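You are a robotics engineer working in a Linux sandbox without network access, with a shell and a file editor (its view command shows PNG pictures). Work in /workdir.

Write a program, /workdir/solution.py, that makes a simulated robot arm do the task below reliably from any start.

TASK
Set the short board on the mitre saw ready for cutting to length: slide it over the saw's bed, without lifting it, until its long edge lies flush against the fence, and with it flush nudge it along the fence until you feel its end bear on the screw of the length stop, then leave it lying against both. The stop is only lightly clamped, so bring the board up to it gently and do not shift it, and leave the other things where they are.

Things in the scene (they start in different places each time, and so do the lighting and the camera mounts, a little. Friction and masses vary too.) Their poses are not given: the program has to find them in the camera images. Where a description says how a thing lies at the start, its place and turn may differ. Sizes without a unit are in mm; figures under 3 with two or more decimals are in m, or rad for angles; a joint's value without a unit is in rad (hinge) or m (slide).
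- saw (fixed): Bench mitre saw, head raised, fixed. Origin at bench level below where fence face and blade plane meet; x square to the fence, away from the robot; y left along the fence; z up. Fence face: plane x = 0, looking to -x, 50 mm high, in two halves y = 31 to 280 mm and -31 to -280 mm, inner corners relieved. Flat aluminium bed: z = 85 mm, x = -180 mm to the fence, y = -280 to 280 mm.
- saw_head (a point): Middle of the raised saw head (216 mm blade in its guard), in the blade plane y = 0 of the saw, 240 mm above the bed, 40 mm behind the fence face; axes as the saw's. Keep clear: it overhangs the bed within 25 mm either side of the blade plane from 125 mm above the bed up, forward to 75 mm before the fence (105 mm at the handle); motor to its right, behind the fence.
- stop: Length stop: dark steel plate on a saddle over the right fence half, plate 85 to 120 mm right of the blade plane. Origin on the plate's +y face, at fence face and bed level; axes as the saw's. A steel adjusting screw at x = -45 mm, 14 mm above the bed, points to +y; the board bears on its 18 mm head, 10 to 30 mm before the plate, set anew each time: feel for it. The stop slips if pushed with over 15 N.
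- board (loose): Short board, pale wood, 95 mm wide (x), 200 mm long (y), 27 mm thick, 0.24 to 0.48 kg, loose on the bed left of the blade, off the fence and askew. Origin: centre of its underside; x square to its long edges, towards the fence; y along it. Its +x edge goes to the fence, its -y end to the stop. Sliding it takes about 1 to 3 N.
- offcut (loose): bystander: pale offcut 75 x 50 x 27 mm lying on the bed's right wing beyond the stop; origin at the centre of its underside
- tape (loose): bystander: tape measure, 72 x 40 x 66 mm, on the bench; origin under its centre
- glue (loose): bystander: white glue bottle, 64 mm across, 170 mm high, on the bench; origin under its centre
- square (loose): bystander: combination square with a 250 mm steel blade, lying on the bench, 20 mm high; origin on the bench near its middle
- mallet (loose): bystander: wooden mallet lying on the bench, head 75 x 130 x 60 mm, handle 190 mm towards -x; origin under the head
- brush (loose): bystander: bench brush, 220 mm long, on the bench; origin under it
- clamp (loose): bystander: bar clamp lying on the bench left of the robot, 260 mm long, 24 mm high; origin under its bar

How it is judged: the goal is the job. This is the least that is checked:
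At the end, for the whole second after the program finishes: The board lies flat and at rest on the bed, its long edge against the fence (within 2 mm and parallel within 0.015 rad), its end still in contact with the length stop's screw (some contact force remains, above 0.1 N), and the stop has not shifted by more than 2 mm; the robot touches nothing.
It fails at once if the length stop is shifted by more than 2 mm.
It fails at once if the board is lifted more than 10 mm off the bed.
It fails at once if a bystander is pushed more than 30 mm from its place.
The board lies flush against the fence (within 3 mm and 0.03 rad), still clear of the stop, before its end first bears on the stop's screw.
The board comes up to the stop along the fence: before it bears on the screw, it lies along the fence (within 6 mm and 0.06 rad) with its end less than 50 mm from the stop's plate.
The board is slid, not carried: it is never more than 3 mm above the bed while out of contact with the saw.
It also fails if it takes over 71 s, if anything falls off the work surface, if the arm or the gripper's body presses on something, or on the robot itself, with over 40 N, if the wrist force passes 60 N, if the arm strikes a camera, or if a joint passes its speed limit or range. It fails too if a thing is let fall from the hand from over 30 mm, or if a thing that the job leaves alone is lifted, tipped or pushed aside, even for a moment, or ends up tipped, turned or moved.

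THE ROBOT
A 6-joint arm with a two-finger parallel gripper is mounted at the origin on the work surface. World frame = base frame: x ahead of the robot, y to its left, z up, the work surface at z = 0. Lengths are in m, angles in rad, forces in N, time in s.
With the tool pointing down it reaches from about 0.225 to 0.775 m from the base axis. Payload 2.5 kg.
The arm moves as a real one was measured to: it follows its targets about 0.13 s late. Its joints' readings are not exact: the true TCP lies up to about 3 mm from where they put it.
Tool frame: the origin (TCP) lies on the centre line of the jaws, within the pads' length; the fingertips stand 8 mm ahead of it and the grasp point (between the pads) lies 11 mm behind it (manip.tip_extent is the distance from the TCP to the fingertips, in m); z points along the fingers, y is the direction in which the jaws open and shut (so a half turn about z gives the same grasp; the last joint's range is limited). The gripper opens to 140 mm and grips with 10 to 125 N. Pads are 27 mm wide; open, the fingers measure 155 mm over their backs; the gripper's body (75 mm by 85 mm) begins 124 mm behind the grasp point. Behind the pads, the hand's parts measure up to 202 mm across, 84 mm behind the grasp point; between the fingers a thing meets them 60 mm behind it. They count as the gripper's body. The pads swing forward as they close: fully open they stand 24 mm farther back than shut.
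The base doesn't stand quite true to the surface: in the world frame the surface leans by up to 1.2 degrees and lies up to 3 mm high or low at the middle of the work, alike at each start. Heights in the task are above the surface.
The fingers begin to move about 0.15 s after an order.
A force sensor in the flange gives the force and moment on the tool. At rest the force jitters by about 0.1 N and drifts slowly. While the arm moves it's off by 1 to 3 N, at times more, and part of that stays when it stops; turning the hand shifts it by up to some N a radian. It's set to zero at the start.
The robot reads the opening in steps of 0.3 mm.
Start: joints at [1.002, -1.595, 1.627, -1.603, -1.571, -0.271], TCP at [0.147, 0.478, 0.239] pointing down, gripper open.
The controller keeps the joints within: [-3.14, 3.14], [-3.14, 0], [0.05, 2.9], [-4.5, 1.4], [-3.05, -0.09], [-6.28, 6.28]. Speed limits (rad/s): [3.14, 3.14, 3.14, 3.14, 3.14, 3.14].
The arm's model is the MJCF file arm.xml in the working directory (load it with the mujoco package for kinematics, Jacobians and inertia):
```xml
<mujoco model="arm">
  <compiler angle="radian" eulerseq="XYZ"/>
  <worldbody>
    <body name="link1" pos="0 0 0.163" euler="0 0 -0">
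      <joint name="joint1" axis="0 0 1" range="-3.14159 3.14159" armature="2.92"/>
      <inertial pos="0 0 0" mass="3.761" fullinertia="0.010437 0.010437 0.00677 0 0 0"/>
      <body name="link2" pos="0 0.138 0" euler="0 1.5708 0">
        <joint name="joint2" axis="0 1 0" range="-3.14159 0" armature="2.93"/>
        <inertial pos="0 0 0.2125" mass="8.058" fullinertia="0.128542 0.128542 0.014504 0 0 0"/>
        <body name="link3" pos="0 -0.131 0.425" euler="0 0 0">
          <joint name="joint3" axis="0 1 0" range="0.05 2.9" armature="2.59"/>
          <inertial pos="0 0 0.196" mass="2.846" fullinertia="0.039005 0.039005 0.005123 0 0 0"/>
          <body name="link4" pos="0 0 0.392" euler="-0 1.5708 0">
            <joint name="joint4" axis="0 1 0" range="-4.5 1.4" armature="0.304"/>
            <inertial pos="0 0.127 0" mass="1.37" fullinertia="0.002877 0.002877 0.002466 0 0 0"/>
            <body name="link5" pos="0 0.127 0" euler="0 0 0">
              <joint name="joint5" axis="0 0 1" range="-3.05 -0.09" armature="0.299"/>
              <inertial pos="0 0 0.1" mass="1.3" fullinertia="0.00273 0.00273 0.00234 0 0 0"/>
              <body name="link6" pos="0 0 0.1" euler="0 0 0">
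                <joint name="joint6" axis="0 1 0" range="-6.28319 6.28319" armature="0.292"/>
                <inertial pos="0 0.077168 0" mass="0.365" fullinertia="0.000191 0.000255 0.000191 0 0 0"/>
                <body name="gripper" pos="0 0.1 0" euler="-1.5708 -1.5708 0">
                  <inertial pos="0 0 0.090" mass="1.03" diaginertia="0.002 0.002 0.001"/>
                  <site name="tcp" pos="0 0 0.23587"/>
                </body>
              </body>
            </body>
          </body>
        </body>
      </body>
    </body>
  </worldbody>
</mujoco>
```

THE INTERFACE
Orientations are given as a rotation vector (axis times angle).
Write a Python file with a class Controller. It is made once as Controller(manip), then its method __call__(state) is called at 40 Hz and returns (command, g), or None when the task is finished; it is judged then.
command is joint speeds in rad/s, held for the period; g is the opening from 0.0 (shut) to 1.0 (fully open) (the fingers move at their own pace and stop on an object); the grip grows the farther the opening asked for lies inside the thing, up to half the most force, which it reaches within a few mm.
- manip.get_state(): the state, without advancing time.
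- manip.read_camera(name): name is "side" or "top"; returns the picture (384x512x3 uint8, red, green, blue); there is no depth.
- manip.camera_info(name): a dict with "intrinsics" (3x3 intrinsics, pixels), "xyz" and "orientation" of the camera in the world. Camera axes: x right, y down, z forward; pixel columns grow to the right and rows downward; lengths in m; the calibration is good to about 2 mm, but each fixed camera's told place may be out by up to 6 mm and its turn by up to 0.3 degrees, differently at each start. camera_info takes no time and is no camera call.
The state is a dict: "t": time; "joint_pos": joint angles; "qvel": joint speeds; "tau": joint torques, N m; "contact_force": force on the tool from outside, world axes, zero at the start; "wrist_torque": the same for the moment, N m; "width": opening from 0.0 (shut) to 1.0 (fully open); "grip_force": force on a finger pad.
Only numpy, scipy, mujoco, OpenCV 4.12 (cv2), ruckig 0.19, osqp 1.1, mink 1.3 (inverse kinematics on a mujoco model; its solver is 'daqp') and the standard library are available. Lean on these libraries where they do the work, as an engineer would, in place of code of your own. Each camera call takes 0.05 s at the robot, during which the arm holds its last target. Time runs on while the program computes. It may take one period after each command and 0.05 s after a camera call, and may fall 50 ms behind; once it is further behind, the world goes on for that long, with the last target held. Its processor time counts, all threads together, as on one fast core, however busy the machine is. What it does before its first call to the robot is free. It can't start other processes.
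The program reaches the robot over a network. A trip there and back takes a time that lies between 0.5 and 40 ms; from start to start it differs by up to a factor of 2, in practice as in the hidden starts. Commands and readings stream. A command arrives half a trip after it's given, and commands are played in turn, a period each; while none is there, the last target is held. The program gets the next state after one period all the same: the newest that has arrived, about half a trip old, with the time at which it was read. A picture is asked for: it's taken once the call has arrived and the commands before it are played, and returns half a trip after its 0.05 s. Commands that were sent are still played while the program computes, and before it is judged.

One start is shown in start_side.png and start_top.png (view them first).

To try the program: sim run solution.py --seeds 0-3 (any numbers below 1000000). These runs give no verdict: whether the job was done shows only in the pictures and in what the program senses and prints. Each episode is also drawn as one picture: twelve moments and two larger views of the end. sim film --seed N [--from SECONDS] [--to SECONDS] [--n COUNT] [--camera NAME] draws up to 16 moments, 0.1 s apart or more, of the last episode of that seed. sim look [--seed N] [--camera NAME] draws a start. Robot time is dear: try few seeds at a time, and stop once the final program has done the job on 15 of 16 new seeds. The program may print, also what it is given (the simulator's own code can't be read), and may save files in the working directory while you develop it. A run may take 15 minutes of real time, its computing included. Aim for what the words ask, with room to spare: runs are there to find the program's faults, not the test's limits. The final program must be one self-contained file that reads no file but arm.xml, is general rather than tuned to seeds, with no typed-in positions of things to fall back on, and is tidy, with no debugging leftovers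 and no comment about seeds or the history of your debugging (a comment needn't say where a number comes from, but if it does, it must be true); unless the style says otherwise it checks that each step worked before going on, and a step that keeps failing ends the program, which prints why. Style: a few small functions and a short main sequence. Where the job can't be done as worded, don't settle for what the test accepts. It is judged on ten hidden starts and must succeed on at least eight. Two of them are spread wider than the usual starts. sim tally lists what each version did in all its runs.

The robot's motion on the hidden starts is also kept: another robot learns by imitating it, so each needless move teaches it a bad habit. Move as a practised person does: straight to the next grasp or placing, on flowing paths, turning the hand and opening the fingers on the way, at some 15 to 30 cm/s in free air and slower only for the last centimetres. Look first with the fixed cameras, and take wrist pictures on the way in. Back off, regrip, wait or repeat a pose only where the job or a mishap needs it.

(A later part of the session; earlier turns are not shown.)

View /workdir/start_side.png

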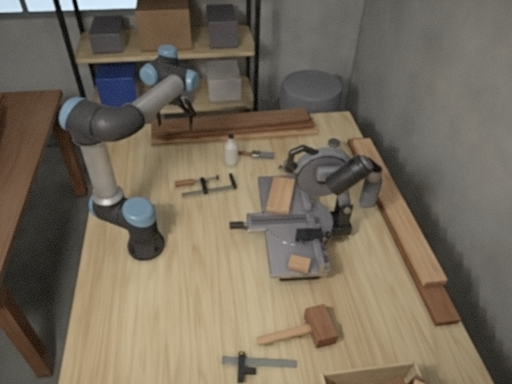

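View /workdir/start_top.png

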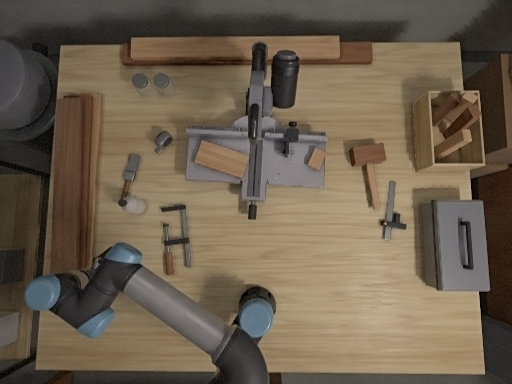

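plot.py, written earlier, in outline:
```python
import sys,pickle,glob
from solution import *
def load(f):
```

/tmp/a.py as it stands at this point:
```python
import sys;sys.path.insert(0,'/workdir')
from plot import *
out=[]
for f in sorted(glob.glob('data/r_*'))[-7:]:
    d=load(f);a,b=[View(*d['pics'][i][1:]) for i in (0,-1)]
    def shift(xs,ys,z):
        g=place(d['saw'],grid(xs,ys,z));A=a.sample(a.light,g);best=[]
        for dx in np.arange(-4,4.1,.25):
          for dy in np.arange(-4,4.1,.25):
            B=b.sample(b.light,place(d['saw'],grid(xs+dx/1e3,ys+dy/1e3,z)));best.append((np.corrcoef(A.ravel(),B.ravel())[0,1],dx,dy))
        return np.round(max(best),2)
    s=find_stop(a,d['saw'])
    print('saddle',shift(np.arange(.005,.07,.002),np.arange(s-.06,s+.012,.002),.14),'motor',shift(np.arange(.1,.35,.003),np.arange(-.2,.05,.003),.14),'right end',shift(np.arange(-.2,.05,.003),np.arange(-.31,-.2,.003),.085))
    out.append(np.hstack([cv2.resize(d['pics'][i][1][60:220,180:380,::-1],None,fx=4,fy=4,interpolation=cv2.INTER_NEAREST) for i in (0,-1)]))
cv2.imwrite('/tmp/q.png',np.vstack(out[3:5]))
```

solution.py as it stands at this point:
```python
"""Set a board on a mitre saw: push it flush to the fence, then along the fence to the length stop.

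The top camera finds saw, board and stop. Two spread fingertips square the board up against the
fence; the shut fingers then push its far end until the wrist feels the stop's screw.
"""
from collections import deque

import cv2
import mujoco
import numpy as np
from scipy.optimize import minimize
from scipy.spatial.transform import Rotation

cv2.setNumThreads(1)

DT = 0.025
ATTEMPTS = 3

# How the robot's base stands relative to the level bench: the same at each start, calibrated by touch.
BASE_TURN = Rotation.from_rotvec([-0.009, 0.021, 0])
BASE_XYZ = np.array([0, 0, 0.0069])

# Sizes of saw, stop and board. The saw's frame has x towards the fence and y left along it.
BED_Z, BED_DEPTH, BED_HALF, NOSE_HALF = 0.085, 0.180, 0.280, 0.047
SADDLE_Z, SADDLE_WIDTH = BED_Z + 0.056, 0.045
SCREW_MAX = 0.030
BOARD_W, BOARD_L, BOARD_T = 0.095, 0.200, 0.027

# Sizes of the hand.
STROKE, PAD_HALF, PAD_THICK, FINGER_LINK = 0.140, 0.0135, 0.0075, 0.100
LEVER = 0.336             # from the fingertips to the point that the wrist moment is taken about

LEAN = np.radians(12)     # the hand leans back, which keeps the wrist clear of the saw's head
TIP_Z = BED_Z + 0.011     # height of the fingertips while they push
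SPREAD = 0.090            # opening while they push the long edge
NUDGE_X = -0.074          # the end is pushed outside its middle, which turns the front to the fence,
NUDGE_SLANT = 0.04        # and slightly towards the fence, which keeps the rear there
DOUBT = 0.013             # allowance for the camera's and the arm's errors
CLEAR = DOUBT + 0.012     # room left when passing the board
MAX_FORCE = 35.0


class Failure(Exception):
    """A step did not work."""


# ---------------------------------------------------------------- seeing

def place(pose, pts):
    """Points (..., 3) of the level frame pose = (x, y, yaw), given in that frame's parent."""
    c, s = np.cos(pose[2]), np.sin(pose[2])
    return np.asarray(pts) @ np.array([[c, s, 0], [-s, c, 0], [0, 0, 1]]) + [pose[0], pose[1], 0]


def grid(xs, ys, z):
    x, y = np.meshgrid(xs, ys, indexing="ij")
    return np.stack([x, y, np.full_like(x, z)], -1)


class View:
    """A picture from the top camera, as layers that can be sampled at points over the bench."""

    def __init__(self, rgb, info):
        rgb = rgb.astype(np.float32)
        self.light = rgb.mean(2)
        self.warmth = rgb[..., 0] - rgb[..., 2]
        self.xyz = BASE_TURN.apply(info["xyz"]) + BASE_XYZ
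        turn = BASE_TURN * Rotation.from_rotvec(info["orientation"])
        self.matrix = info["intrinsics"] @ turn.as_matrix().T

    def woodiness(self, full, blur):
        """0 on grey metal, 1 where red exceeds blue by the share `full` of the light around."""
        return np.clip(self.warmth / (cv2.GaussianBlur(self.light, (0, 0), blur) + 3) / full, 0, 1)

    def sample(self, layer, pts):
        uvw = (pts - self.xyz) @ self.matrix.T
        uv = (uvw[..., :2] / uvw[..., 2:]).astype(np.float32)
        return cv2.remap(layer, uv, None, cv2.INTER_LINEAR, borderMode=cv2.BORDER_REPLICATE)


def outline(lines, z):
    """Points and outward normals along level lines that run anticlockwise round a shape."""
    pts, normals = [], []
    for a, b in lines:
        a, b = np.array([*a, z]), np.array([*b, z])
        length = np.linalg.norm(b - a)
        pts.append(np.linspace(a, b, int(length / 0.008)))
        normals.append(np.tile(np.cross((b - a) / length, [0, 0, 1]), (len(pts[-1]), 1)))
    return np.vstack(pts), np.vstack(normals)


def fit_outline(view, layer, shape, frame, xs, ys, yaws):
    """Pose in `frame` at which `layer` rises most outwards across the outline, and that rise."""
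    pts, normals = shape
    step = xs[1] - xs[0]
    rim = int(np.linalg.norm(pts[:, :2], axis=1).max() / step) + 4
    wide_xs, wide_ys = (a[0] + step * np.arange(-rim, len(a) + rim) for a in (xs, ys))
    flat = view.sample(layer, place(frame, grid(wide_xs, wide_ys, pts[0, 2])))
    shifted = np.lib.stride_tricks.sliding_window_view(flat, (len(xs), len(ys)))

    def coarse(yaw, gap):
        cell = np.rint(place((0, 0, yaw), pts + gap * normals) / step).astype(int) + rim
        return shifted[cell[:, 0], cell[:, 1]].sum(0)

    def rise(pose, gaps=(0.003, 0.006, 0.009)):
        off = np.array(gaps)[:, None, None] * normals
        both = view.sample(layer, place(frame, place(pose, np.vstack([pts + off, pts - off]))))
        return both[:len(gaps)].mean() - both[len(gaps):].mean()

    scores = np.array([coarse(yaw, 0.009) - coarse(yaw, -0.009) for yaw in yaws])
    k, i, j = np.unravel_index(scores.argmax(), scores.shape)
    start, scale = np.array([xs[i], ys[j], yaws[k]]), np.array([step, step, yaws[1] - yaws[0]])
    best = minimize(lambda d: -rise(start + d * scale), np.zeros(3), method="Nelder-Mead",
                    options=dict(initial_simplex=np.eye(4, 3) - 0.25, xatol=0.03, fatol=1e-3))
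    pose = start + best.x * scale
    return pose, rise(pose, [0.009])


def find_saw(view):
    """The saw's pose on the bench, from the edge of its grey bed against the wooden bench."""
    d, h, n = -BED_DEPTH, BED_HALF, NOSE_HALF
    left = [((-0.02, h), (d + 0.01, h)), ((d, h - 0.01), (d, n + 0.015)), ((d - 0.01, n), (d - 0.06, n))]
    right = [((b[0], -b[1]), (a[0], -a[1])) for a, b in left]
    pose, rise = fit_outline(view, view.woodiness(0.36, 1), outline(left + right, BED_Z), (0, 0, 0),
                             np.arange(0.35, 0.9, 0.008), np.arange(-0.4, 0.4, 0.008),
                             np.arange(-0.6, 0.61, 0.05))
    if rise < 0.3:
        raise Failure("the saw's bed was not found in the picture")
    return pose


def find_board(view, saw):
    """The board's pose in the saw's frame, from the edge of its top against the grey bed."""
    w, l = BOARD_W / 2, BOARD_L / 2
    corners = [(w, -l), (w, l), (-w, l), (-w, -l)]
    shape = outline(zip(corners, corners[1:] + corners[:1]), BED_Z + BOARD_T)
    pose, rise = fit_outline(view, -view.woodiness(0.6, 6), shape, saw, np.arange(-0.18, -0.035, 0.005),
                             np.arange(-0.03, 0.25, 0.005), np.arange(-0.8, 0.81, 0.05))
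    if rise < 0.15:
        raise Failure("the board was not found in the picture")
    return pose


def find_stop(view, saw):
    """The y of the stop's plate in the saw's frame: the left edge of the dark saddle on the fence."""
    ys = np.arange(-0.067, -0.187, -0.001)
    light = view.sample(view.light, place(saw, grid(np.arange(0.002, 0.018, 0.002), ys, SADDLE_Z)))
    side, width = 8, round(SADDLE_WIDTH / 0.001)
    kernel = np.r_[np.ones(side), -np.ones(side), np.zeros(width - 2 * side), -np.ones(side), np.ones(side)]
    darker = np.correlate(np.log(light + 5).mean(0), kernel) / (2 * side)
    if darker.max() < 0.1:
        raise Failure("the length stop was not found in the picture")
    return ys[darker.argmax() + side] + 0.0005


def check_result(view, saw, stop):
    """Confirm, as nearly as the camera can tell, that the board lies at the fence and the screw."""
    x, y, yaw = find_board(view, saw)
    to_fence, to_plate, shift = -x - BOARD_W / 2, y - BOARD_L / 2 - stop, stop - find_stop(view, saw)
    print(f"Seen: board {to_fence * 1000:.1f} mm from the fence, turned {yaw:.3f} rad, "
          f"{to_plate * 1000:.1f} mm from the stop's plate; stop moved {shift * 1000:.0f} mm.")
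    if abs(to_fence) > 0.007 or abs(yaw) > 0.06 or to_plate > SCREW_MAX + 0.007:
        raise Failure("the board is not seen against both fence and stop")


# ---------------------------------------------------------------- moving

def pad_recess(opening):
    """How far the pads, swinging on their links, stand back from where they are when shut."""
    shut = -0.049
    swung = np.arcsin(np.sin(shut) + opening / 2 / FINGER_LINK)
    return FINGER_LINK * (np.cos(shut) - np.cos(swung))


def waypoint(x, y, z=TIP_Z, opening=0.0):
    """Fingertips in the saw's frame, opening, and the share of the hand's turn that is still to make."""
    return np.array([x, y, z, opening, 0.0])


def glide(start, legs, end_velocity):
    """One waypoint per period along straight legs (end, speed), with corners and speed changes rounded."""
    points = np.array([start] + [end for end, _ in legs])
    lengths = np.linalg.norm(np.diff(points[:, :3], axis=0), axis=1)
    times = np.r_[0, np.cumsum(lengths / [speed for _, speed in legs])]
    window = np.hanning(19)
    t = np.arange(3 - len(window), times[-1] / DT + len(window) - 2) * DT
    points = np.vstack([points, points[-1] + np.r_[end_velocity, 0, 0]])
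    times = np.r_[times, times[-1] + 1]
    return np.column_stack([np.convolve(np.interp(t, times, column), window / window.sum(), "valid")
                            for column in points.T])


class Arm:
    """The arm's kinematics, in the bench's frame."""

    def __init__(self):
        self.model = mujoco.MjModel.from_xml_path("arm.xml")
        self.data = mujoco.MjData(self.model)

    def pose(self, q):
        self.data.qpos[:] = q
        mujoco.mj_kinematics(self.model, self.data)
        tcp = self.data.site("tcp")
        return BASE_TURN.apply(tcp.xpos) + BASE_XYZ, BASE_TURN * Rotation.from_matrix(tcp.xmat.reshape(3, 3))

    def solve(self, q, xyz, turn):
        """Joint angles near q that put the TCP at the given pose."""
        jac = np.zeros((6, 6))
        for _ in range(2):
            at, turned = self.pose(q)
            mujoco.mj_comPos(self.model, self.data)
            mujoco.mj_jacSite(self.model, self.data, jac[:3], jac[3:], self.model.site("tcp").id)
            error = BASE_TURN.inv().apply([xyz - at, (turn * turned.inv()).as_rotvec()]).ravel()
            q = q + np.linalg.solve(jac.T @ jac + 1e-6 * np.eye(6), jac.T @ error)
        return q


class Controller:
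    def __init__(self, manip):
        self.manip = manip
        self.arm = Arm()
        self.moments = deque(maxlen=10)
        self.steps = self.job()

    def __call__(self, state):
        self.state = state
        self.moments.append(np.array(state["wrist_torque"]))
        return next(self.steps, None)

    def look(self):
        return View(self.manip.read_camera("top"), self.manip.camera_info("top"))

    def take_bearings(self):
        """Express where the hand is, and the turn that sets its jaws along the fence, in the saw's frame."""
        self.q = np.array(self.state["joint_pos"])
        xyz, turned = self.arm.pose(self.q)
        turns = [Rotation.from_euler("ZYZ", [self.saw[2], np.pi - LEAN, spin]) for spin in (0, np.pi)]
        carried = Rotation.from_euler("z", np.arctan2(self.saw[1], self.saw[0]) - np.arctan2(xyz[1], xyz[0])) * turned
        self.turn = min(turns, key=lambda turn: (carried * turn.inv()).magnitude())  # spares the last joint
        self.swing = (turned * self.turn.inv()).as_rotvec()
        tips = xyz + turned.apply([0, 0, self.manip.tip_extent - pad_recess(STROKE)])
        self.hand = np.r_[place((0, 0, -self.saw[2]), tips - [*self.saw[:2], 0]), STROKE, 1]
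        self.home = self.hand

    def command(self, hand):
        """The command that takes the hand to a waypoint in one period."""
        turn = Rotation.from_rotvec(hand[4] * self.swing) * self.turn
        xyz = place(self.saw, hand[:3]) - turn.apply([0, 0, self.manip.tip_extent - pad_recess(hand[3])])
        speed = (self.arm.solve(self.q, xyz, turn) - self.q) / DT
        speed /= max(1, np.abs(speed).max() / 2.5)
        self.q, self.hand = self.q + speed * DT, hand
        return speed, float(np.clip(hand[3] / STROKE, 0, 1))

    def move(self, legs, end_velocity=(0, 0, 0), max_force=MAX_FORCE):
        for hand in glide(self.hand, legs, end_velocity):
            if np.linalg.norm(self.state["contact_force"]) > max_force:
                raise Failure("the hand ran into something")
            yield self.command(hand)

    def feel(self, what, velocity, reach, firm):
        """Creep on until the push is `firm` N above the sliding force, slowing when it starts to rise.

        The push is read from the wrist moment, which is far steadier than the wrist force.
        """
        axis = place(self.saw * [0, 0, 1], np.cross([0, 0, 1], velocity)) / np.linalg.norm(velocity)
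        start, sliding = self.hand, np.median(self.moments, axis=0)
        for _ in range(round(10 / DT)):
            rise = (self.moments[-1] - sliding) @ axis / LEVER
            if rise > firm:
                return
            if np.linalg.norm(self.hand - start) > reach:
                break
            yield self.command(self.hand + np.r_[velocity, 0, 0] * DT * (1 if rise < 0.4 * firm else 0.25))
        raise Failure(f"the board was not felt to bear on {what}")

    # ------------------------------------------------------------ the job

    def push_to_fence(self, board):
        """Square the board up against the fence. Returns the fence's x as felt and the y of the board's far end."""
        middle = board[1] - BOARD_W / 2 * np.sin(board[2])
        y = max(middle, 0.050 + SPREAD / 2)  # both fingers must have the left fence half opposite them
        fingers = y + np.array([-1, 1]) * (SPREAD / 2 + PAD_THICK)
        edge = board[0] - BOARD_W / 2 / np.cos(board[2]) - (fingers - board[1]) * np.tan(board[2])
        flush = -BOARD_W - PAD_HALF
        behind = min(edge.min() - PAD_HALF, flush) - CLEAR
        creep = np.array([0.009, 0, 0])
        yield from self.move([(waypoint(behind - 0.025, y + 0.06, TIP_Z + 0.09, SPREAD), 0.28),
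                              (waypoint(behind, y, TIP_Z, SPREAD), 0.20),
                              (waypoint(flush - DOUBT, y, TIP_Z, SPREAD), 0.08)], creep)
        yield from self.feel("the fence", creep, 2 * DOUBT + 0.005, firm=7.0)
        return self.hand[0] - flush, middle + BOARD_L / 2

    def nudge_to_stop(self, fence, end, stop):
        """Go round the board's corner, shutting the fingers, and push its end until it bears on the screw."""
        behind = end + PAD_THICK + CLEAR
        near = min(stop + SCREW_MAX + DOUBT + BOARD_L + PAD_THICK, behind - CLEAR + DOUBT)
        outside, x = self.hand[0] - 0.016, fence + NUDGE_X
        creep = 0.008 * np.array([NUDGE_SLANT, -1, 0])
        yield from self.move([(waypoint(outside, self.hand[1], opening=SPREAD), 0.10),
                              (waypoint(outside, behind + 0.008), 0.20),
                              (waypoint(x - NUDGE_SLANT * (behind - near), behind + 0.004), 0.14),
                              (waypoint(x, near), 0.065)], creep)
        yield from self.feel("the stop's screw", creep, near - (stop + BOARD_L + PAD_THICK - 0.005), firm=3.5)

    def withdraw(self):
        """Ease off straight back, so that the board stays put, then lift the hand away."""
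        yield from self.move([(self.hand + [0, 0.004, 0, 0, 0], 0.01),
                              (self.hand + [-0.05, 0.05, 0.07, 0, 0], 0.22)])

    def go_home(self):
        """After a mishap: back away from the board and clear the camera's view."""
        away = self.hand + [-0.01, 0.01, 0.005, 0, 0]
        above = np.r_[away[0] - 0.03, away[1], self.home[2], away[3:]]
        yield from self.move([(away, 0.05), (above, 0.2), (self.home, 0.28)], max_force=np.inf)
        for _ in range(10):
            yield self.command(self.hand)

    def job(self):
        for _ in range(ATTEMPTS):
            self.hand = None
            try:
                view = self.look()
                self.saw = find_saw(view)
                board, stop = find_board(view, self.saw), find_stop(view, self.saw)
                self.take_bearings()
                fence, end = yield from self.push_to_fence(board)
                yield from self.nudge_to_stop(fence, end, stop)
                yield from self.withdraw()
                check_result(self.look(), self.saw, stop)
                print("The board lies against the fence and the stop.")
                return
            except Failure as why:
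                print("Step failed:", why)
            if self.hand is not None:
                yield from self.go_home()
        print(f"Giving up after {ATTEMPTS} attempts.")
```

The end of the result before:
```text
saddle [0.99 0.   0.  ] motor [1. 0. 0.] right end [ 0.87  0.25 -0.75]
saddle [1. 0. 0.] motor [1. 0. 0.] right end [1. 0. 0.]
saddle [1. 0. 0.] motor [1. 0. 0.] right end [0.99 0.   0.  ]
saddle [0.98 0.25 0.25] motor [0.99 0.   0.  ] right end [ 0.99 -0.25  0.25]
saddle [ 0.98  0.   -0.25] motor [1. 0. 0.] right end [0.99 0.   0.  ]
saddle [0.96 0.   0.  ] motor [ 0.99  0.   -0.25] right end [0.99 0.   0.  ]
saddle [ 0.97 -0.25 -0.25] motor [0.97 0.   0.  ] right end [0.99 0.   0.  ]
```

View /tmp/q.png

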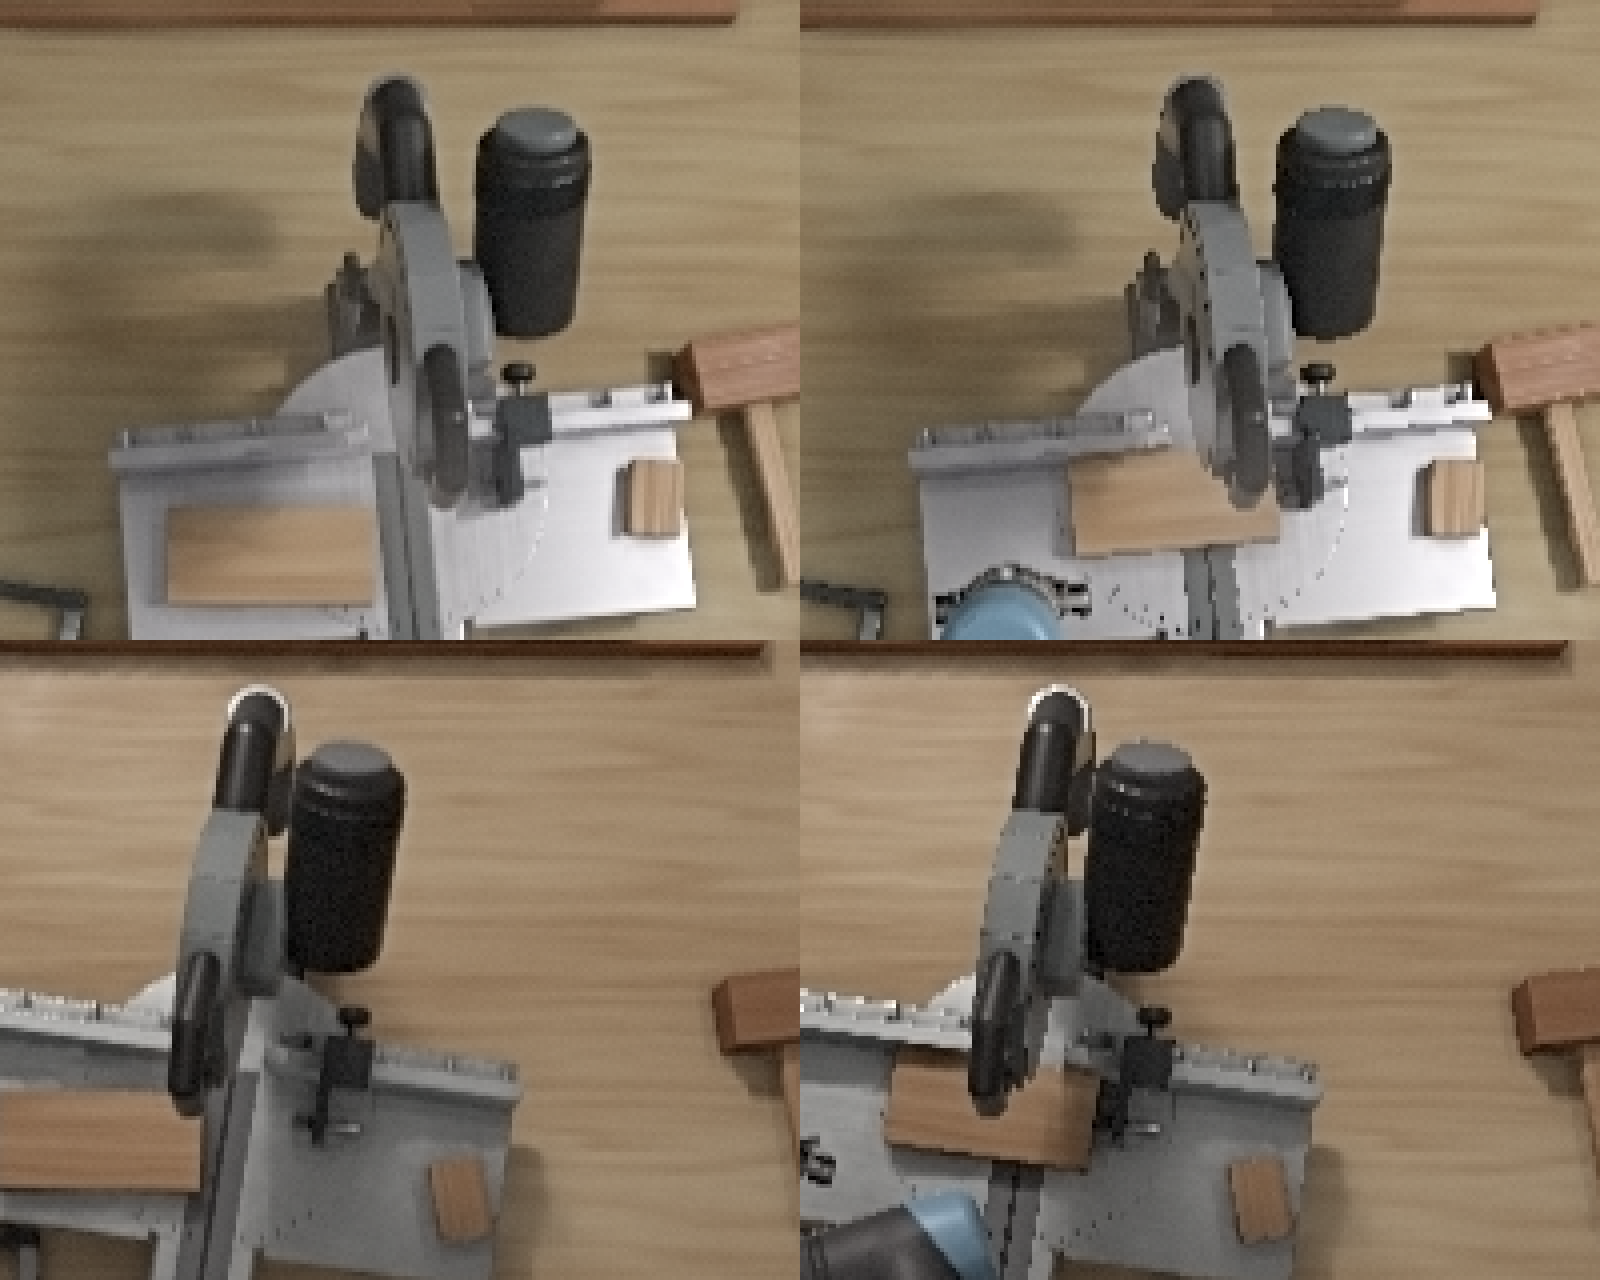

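```bash
cd /workdir; python - <<'E'
s=open('solution.py').read()
s=s.replace('''to_fence, to_plate, shift = -x - BOARD_W / 2, y - BOARD_L / 2 - stop, stop - find_stop(view, saw)''','''to_fence, to_plate = -x - BOARD_W / 2, y - BOARD_L / 2 - stop''')
s=s.replace('''plate; stop moved {shift * 1000:.0f} mm.")''','''plate.")''')
s=s.replace('''    def move(self, legs, end_velocity=(0, 0, 0), max_force=MAX_FORCE):
''','''    def move(self, legs, end_velocity=(0, 0, 0), max_force=MAX_FORCE):
        """Follow the legs in one flowing move, and end at rest or creeping on at end_velocity."""
''')
s=s.replace("    shut = -0.049\n","    shut = -0.049  # link angle that gives 24 mm at full opening\n")
s=s.replace("MAX_FORCE = 30.0\n","").replace("MAX_FORCE = 35.0\n","MAX_FORCE = 35.0          # a wrist force above this is taken for a collision\n")
open('solution.py','w').write(s)
E
sed -n '/moving/,$p' solution.py; sim run solution.py --seeds 1000-1007
```

```text
# ---------------------------------------------------------------- moving

def pad_recess(opening):
    """How far the pads, swinging on their links, stand back from where they are when shut."""
    shut = -0.049  # link angle that gives 24 mm at full opening
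    swung = np.arcsin(np.sin(shut) + opening / 2 / FINGER_LINK)
    return FINGER_LINK * (np.cos(shut) - np.cos(swung))


def waypoint(x, y, z=TIP_Z, opening=0.0):
    """Fingertips in the saw's frame, opening, and the share of the hand's turn that is still to make."""
    return np.array([x, y, z, opening, 0.0])


def glide(start, legs, end_velocity):
    """One waypoint per period along straight legs (end, speed), with corners and speed changes rounded."""
    points = np.array([start] + [end for end, _ in legs])
    lengths = np.linalg.norm(np.diff(points[:, :3], axis=0), axis=1)
    times = np.r_[0, np.cumsum(lengths / [speed for _, speed in legs])]
    window = np.hanning(19)
    t = np.arange(3 - len(window), times[-1] / DT + len(window) - 2) * DT
    points = np.vstack([points, points[-1] + np.r_[end_velocity, 0, 0]])
    times = np.r_[times, times[-1] + 1]
    return np.column_stack([np.convolve(np.interp(t, times, column), window / window.sum(), "valid")
                            for column in points.T])


class Arm:
    """The arm's kinematics, in the bench's frame."""

    def __init__(self):
        self.model = mujoco.MjModel.from_xml_path("arm.xml")
        self.data = mujoco.MjData(self.model)

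    def pose(self, q):
        self.data.qpos[:] = q
        mujoco.mj_kinematics(self.model, self.data)
        tcp = self.data.site("tcp")
        return BASE_TURN.apply(tcp.xpos) + BASE_XYZ, BASE_TURN * Rotation.from_matrix(tcp.xmat.reshape(3, 3))

    def solve(self, q, xyz, turn):
        """Joint angles near q that put the TCP at the given pose."""
        jac = np.zeros((6, 6))
        for _ in range(2):
            at, turned = self.pose(q)
            mujoco.mj_comPos(self.model, self.data)
            mujoco.mj_jacSite(self.model, self.data, jac[:3], jac[3:], self.model.site("tcp").id)
            error = BASE_TURN.inv().apply([xyz - at, (turn * turned.inv()).as_rotvec()]).ravel()
            q = q + np.linalg.solve(jac.T @ jac + 1e-6 * np.eye(6), jac.T @ error)
        return q


class Controller:
    def __init__(self, manip):
        self.manip = manip
        self.arm = Arm()
        self.moments = deque(maxlen=10)
        self.steps = self.job()

    def __call__(self, state):
        self.state = state
        self.moments.append(np.array(state["wrist_torque"]))
        return next(self.steps, None)

    def look(self):
        return View(self.manip.read_camera("top"), self.manip.camera_info("top"))

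    def take_bearings(self):
        """Express where the hand is, and the turn that sets its jaws along the fence, in the saw's frame."""
        self.q = np.array(self.state["joint_pos"])
        xyz, turned = self.arm.pose(self.q)
        turns = [Rotation.from_euler("ZYZ", [self.saw[2], np.pi - LEAN, spin]) for spin in (0, np.pi)]
        carried = Rotation.from_euler("z", np.arctan2(self.saw[1], self.saw[0]) - np.arctan2(xyz[1], xyz[0])) * turned
        self.turn = min(turns, key=lambda turn: (carried * turn.inv()).magnitude())  # spares the last joint
        self.swing = (turned * self.turn.inv()).as_rotvec()
        tips = xyz + turned.apply([0, 0, self.manip.tip_extent - pad_recess(STROKE)])
        self.hand = np.r_[place((0, 0, -self.saw[2]), tips - [*self.saw[:2], 0]), STROKE, 1]
        self.home = self.hand

    def command(self, hand):
        """The command that takes the hand to a waypoint in one period."""
        turn = Rotation.from_rotvec(hand[4] * self.swing) * self.turn
        xyz = place(self.saw, hand[:3]) - turn.apply([0, 0, self.manip.tip_extent - pad_recess(hand[3])])
        speed = (self.arm.solve(self.q, xyz, turn) - self.q) / DT
        speed /= max(1, np.abs(speed).max() / 2.5)
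        self.q, self.hand = self.q + speed * DT, hand
        return speed, float(np.clip(hand[3] / STROKE, 0, 1))

    def move(self, legs, end_velocity=(0, 0, 0), max_force=MAX_FORCE):
        """Follow the legs in one flowing move, and end at rest or creeping on at end_velocity."""
        for hand in glide(self.hand, legs, end_velocity):
            if np.linalg.norm(self.state["contact_force"]) > max_force:
                raise Failure("the hand ran into something")
            yield self.command(hand)

    def feel(self, what, velocity, reach, firm):
        """Creep on until the push is `firm` N above the sliding force, slowing when it starts to rise.

        The push is read from the wrist moment, which is far steadier than the wrist force.
        """
        axis = place(self.saw * [0, 0, 1], np.cross([0, 0, 1], velocity)) / np.linalg.norm(velocity)
        start, sliding = self.hand, np.median(self.moments, axis=0)
        for _ in range(round(10 / DT)):
            rise = (self.moments[-1] - sliding) @ axis / LEVER
            if rise > firm:
                return
            if np.linalg.norm(self.hand - start) > reach:
                break
            yield self.command(self.hand + np.r_[velocity, 0, 0] * DT * (1 if rise < 0.4 * firm else 0.25))
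        raise Failure(f"the board was not felt to bear on {what}")

    # ------------------------------------------------------------ the job

    def push_to_fence(self, board):
        """Square the board up against the fence. Returns the fence's x as felt and the y of the board's far end."""
        middle = board[1] - BOARD_W / 2 * np.sin(board[2])
        y = max(middle, 0.050 + SPREAD / 2)  # both fingers must have the left fence half opposite them
        fingers = y + np.array([-1, 1]) * (SPREAD / 2 + PAD_THICK)
        edge = board[0] - BOARD_W / 2 / np.cos(board[2]) - (fingers - board[1]) * np.tan(board[2])
        flush = -BOARD_W - PAD_HALF
        behind = min(edge.min() - PAD_HALF, flush) - CLEAR
        creep = np.array([0.009, 0, 0])
        yield from self.move([(waypoint(behind - 0.025, y + 0.06, TIP_Z + 0.09, SPREAD), 0.28),
                              (waypoint(behind, y, TIP_Z, SPREAD), 0.20),
                              (waypoint(flush - DOUBT, y, TIP_Z, SPREAD), 0.08)], creep)
        yield from self.feel("the fence", creep, 2 * DOUBT + 0.005, firm=7.0)
        return self.hand[0] - flush, middle + BOARD_L / 2

    def nudge_to_stop(self, fence, end, stop):
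        """Go round the board's corner, shutting the fingers, and push its end until it bears on the screw."""
        behind = end + PAD_THICK + CLEAR
        near = min(stop + SCREW_MAX + DOUBT + BOARD_L + PAD_THICK, behind - CLEAR + DOUBT)
        outside, x = self.hand[0] - 0.016, fence + NUDGE_X
        creep = 0.008 * np.array([NUDGE_SLANT, -1, 0])
        yield from self.move([(waypoint(outside, self.hand[1], opening=SPREAD), 0.10),
                              (waypoint(outside, behind + 0.008), 0.20),
                              (waypoint(x - NUDGE_SLANT * (behind - near), behind + 0.004), 0.14),
                              (waypoint(x, near), 0.065)], creep)
        yield from self.feel("the stop's screw", creep, near - (stop + BOARD_L + PAD_THICK - 0.005), firm=3.5)

    def withdraw(self):
        """Ease off straight back, so that the board stays put, then lift the hand away."""
        yield from self.move([(self.hand + [0, 0.004, 0, 0, 0], 0.01),
                              (self.hand + [-0.05, 0.05, 0.07, 0, 0], 0.22)])

    def go_home(self):
        """After a mishap: back away from the board and clear the camera's view."""
        away = self.hand + [-0.01, 0.01, 0.005, 0, 0]
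        above = np.r_[away[0] - 0.03, away[1], self.home[2], away[3:]]
        yield from self.move([(away, 0.05), (above, 0.2), (self.home, 0.28)], max_force=np.inf)
        for _ in range(10):
            yield self.command(self.hand)

    def job(self):
        for _ in range(ATTEMPTS):
            self.hand = None
            try:
                view = self.look()
                self.saw = find_saw(view)
                board, stop = find_board(view, self.saw), find_stop(view, self.saw)
                self.take_bearings()
                fence, end = yield from self.push_to_fence(board)
                yield from self.nudge_to_stop(fence, end, stop)
                yield from self.withdraw()
                check_result(self.look(), self.saw, stop)
                print("The board lies against the fence and the stop.")
                return
            except Failure as why:
                print("Step failed:", why)
            if self.hand is not None:
                yield from self.go_home()
        print(f"Giving up after {ATTEMPTS} attempts.")
seed 1000: ran (14.55 s)
  peaks (forces smoothed over 0.04 s; joint_speed as a share of its limit): {'wrist_N': 13.03, 'joint_speed': 0.21}
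  printed:
    Seen: board -0.7 mm from the fence, turned 0.004 rad, 13.8 mm from the stop's plate.
    The board lies against the fence and the stop.
seed 1001: ran (13.15 s)
  peaks (forces smoothed over 0.04 s; joint_speed as a share of its limit): {'wrist_N': 18.09, 'joint_speed': 0.23}
  printed:
    Seen: board 0.0 mm from the fence, turned -0.002 rad, 14.3 mm from the stop's plate.
    The board lies against the fence and the stop.
seed 1002: ran (12.25 s)
  peaks (forces smoothed over 0.04 s; joint_speed as a share of its limit): {'wrist_N': 19.13, 'joint_speed': 0.28}
  printed:
    Seen: board -0.2 mm from the fence, turned -0.005 rad, 23.8 mm from the stop's plate.
    The board lies against the fence and the stop.
seed 1003: ran (12.9 s)
  peaks (forces smoothed over 0.04 s; joint_speed as a share of its limit): {'wrist_N': 16.3, 'joint_speed': 0.19}
  printed:
    Seen: board -0.5 mm from the fence, turned 0.000 rad, 24.6 mm from the stop's plate.
    The board lies against the fence and the stop.
seed 1004: ran (12.35 s)
  peaks (forces smoothed over 0.04 s; joint_speed as a share of its limit): {'wrist_N': 17.93, 'joint_speed': 0.22}
  printed:
    Seen: board 0.8 mm from the fence, turned -0.012 rad, 23.7 mm from the stop's plate.
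    The board lies against the fence and the stop.
seed 1005: ran (12.7 s)
  peaks (forces smoothed over 0.04 s; joint_speed as a share of its limit): {'wrist_N': 19.64, 'joint_speed': 0.28}
  printed:
    Seen: board 0.1 mm from the fence, turned 0.001 rad, 31.1 mm from the stop's plate.
    The board lies against the fence and the stop.
seed 1006: ran (14.07 s)
  peaks (forces smoothed over 0.04 s; joint_speed as a share of its limit): {'wrist_N': 17.91, 'joint_speed': 0.25}
  printed:
    Seen: board -0.9 mm from the fence, turned 0.001 rad, 16.5 mm from the stop's plate.
    The board lies against the fence and the stop.
seed 1007: ran (12.67 s)
  peaks (forces smoothed over 0.04 s; joint_speed as a share of its limit): {'wrist_N': 18.79, 'joint_speed': 0.23}
  printed:
    Seen: board 0.1 mm from the fence, turned -0.000 rad, 28.8 mm from the stop's plate.
    The board lies against the fence and the stop.
seed 1000 drawn, picture: /workdir/pics/film_29_1000.png
seed 1001 drawn, picture: /workdir/pics/film_29_1001.png
seed 1002 drawn, picture: /workdir/pics/film_29_1002.png
seed 1003 drawn, picture: /workdir/pics/film_29_1003.png
seed 1004 drawn, picture: /workdir/pics/film_29_1004.png
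seed 1005 drawn, picture: /workdir/pics/film_29_1005.png
seed 1006 drawn, picture: /workdir/pics/film_29_1006.png
seed 1007 drawn, picture: /workdir/pics/film_29_1007.png
8 run
```

```bash
cd /workdir; sim run solution.py --seeds 1008-1015 | grep -v drawn; sim film --seed 1005 --from 1.8 --to 8 --n 16 --camera side; python - <<'E'
import cv2,glob,numpy as np
T=[];B=[]
for s in range(1000,1016):
    im=cv2.imread(glob.glob(f'pics/film_*_{s}.png')[0] if s!=1005 else 'pics/film_29_1005.png')
    T.append(cv2.resize(im[675+90:675+290,150:450],None,fx=1.65,fy=1.65,interpolation=cv2.INTER_CUBIC))
cv2.imwrite('/tmp/c.png',np.vstack([np.hstack(T[i:i+4]) for i in range(0,16,4)]))
E
sim tally
```

View /tmp/c.png

```text
seed 1008: ran (11.7 s)
  peaks (forces smoothed over 0.04 s; joint_speed as a share of its limit): {'wrist_N': 17.94, 'joint_speed': 0.21}
  printed:
    Seen: board -0.7 mm from the fence, turned 0.000 rad, 26.2 mm from the stop's plate.
    The board lies against the fence and the stop.
seed 1009: ran (13.57 s)
  peaks (forces smoothed over 0.04 s; joint_speed as a share of its limit): {'wrist_N': 15.19, 'joint_speed': 0.21}
  printed:
    Seen: board -0.5 mm from the fence, turned -0.007 rad, 23.6 mm from the stop's plate.
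    The board lies against the fence and the stop.
seed 1010: ran (13.55 s)
  peaks (forces smoothed over 0.04 s; joint_speed as a share of its limit): {'wrist_N': 16.36, 'joint_speed': 0.21}
  printed:
    Seen: board -0.1 mm from the fence, turned 0.006 rad, 24.2 mm from the stop's plate.
    The board lies against the fence and the stop.
seed 1011: ran (13.47 s)
  peaks (forces smoothed over 0.04 s; joint_speed as a share of its limit): {'wrist_N': 16.04, 'joint_speed': 0.27}
  printed:
    Seen: board -0.6 mm from the fence, turned -0.011 rad, 19.8 mm from the stop's plate.
    The board lies against the fence and the stop.
seed 1012: ran (11.72 s)
  peaks (forces smoothed over 0.04 s; joint_speed as a share of its limit): {'wrist_N': 16.47, 'joint_speed': 0.28}
  printed:
    Seen: board 0.3 mm from the fence, turned 0.001 rad, 24.8 mm from the stop's plate.
    The board lies against the fence and the stop.
seed 1013: ran (14.75 s)
  peaks (forces smoothed over 0.04 s; joint_speed as a share of its limit): {'wrist_N': 14.4, 'joint_speed': 0.24}
  printed:
    Seen: board 1.3 mm from the fence, turned 0.007 rad, 18.2 mm from the stop's plate.
    The board lies against the fence and the stop.
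seed 1014: ran (14.9 s)
  peaks (forces smoothed over 0.04 s; joint_speed as a share of its limit): {'wrist_N': 13.13, 'joint_speed': 0.19}
  printed:
    Seen: board 0.3 mm from the fence, turned -0.007 rad, 13.5 mm from the stop's plate.
    The board lies against the fence and the stop.
seed 1015: ran (15.4 s)
  peaks (forces smoothed over 0.04 s; joint_speed as a share of its limit): {'wrist_N': 13.74, 'joint_speed': 0.26}
  printed:
    Seen: board -0.3 mm from the fence, turned 0.007 rad, 12.5 mm from the stop's plate.
    The board lies against the fence and the stop.
8 run
picture: /workdir/pics/part_0_1005.png
version 1, grab.py: 12 runs, on seeds 0-11; peak wrist force 0 N, highest fall 0 mm, largest shift of a thing to be left alone 0 mm
version 2, dev.py: 1 runs, on seeds 0; peak wrist force 18 N, highest fall 0 mm, largest shift of a thing to be left alone 0 mm
version 3, dev.py: 1 runs, on seeds 2; peak wrist force 19 N, highest fall 0 mm, largest shift of a thing to be left alone 0 mm
version 4, dev.py: 3 runs, on seeds 3-5; peak wrist force 30 N, highest fall 0 mm, largest shift of a thing to be left alone 0 mm
version 5, dev.py: 4 runs, on seeds 112,122,134,136; peak wrist force 19 N, highest fall 0 mm, largest shift of a thing to be left alone 0 mm
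version 6, solution.py as it stands: 16 runs, on seeds 1000-1015; peak wrist force 20 N, highest fall 0 mm, largest shift of a thing to be left alone 0 mm
```

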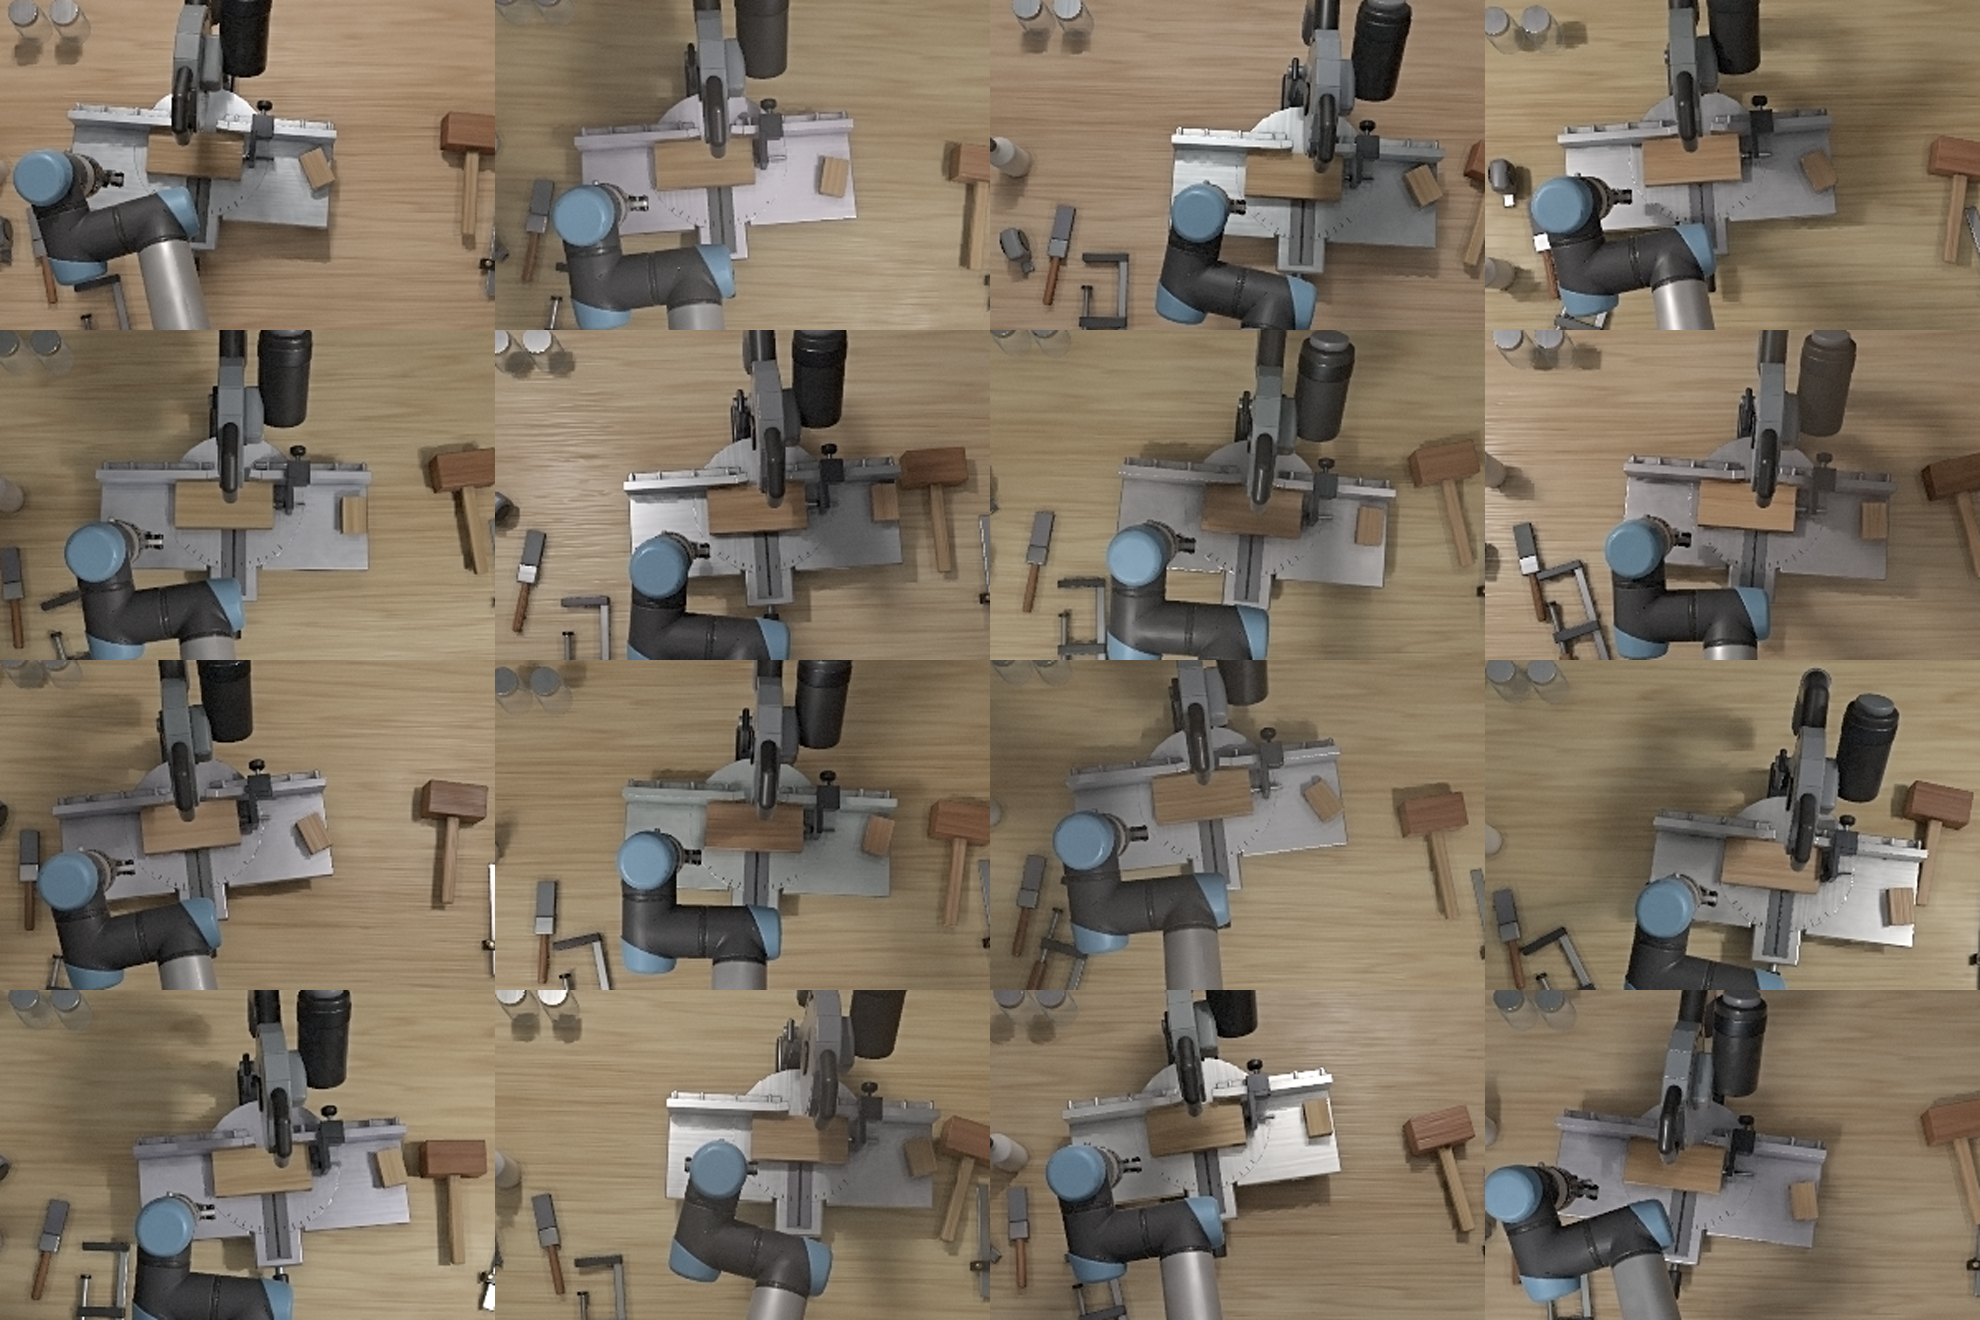

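View /workdir/pics/part_0_1005.png

```bash
cd /workdir; cat > /tmp/a.py <<'E'
import sys;sys.path.insert(0,'/workdir')
from plot import *
d=load('data/r_17992235741242.pkl');t=d['t'];M=d['M'];M0=M[(t>25.8)&(t<26.5)].mean(0)
i=(t>26.75)&(t<27.55);print(((M[i,0]-M0[0])/.336).round(2))
E
python /tmp/a.py; mkdir -p dev && mv grab.py vis.py dev.py mkdev.sh plot.py pics.py data dev/; rm -rf __pycache__; ls; sed -n 1,42p solution.py
```

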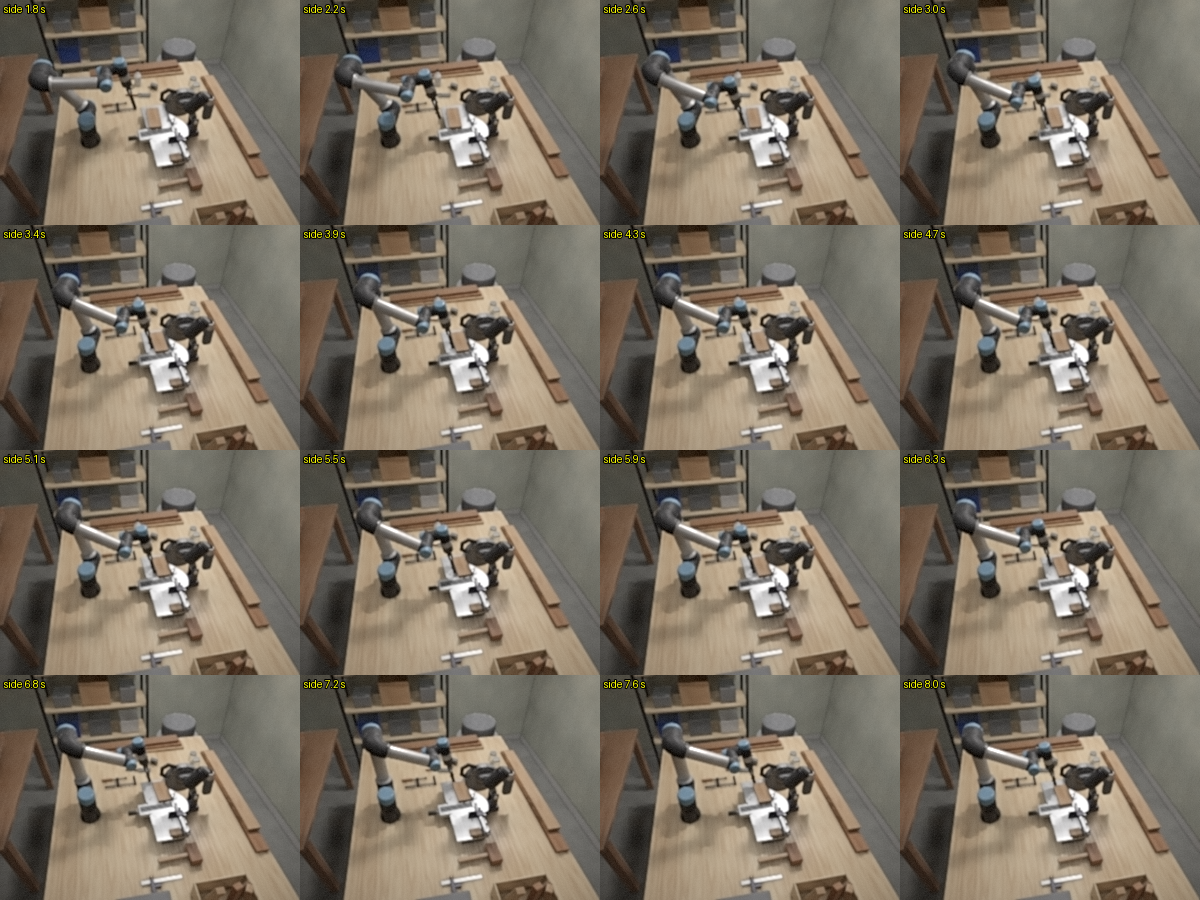

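```text
[0.06 0.08 0.13 0.19 0.22 0.28 0.34 0.42 0.48 0.53 0.57 0.65 0.72 0.74
 0.81 0.86 0.92 0.97 1.04 1.1  1.17 1.21 1.3  1.34 1.41 1.45 1.52 1.59
 1.63 1.7  1.78]
arm.xml
dev
pics
solution.py
start_side.png
start_top.png
"""Set a board on a mitre saw: push it flush to the fence, then along the fence to the length stop.

The top camera finds saw, board and stop. Two spread fingertips square the board up against the
fence; the shut fingers then push its far end until the wrist feels the stop's screw.
"""
from collections import deque

import cv2
import mujoco
import numpy as np
from scipy.optimize import minimize
from scipy.spatial.transform import Rotation

cv2.setNumThreads(1)

DT = 0.025
ATTEMPTS = 3

# How the robot's base stands relative to the level bench: the same at each start, calibrated by touch.
BASE_TURN = Rotation.from_rotvec([-0.009, 0.021, 0])
BASE_XYZ = np.array([0, 0, 0.0069])

# Sizes of saw, stop and board. The saw's frame has x towards the fence and y left along it.
BED_Z, BED_DEPTH, BED_HALF, NOSE_HALF = 0.085, 0.180, 0.280, 0.047
SADDLE_Z, SADDLE_WIDTH = BED_Z + 0.056, 0.045
SCREW_MAX = 0.030
BOARD_W, BOARD_L, BOARD_T = 0.095, 0.200, 0.027

# Sizes of the hand.
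STROKE, PAD_HALF, PAD_THICK, FINGER_LINK = 0.140, 0.0135, 0.0075, 0.100
LEVER = 0.336             # from the fingertips to the point that the wrist moment is taken about

LEAN = np.radians(12)     # the hand leans back, which keeps the wrist clear of the saw's head
TIP_Z = BED_Z + 0.011     # height of the fingertips while they push
SPREAD = 0.090            # opening while they push the long edge
NUDGE_X = -0.074          # the end is pushed outside its middle, which turns the front to the fence,
NUDGE_SLANT = 0.04        # and slightly towards the fence, which keeps the rear there
DOUBT = 0.013             # allowance for the camera's and the arm's errors
CLEAR = DOUBT + 0.012     # room left when passing the board
MAX_FORCE = 35.0          # a wrist force above this is taken for a collision
```

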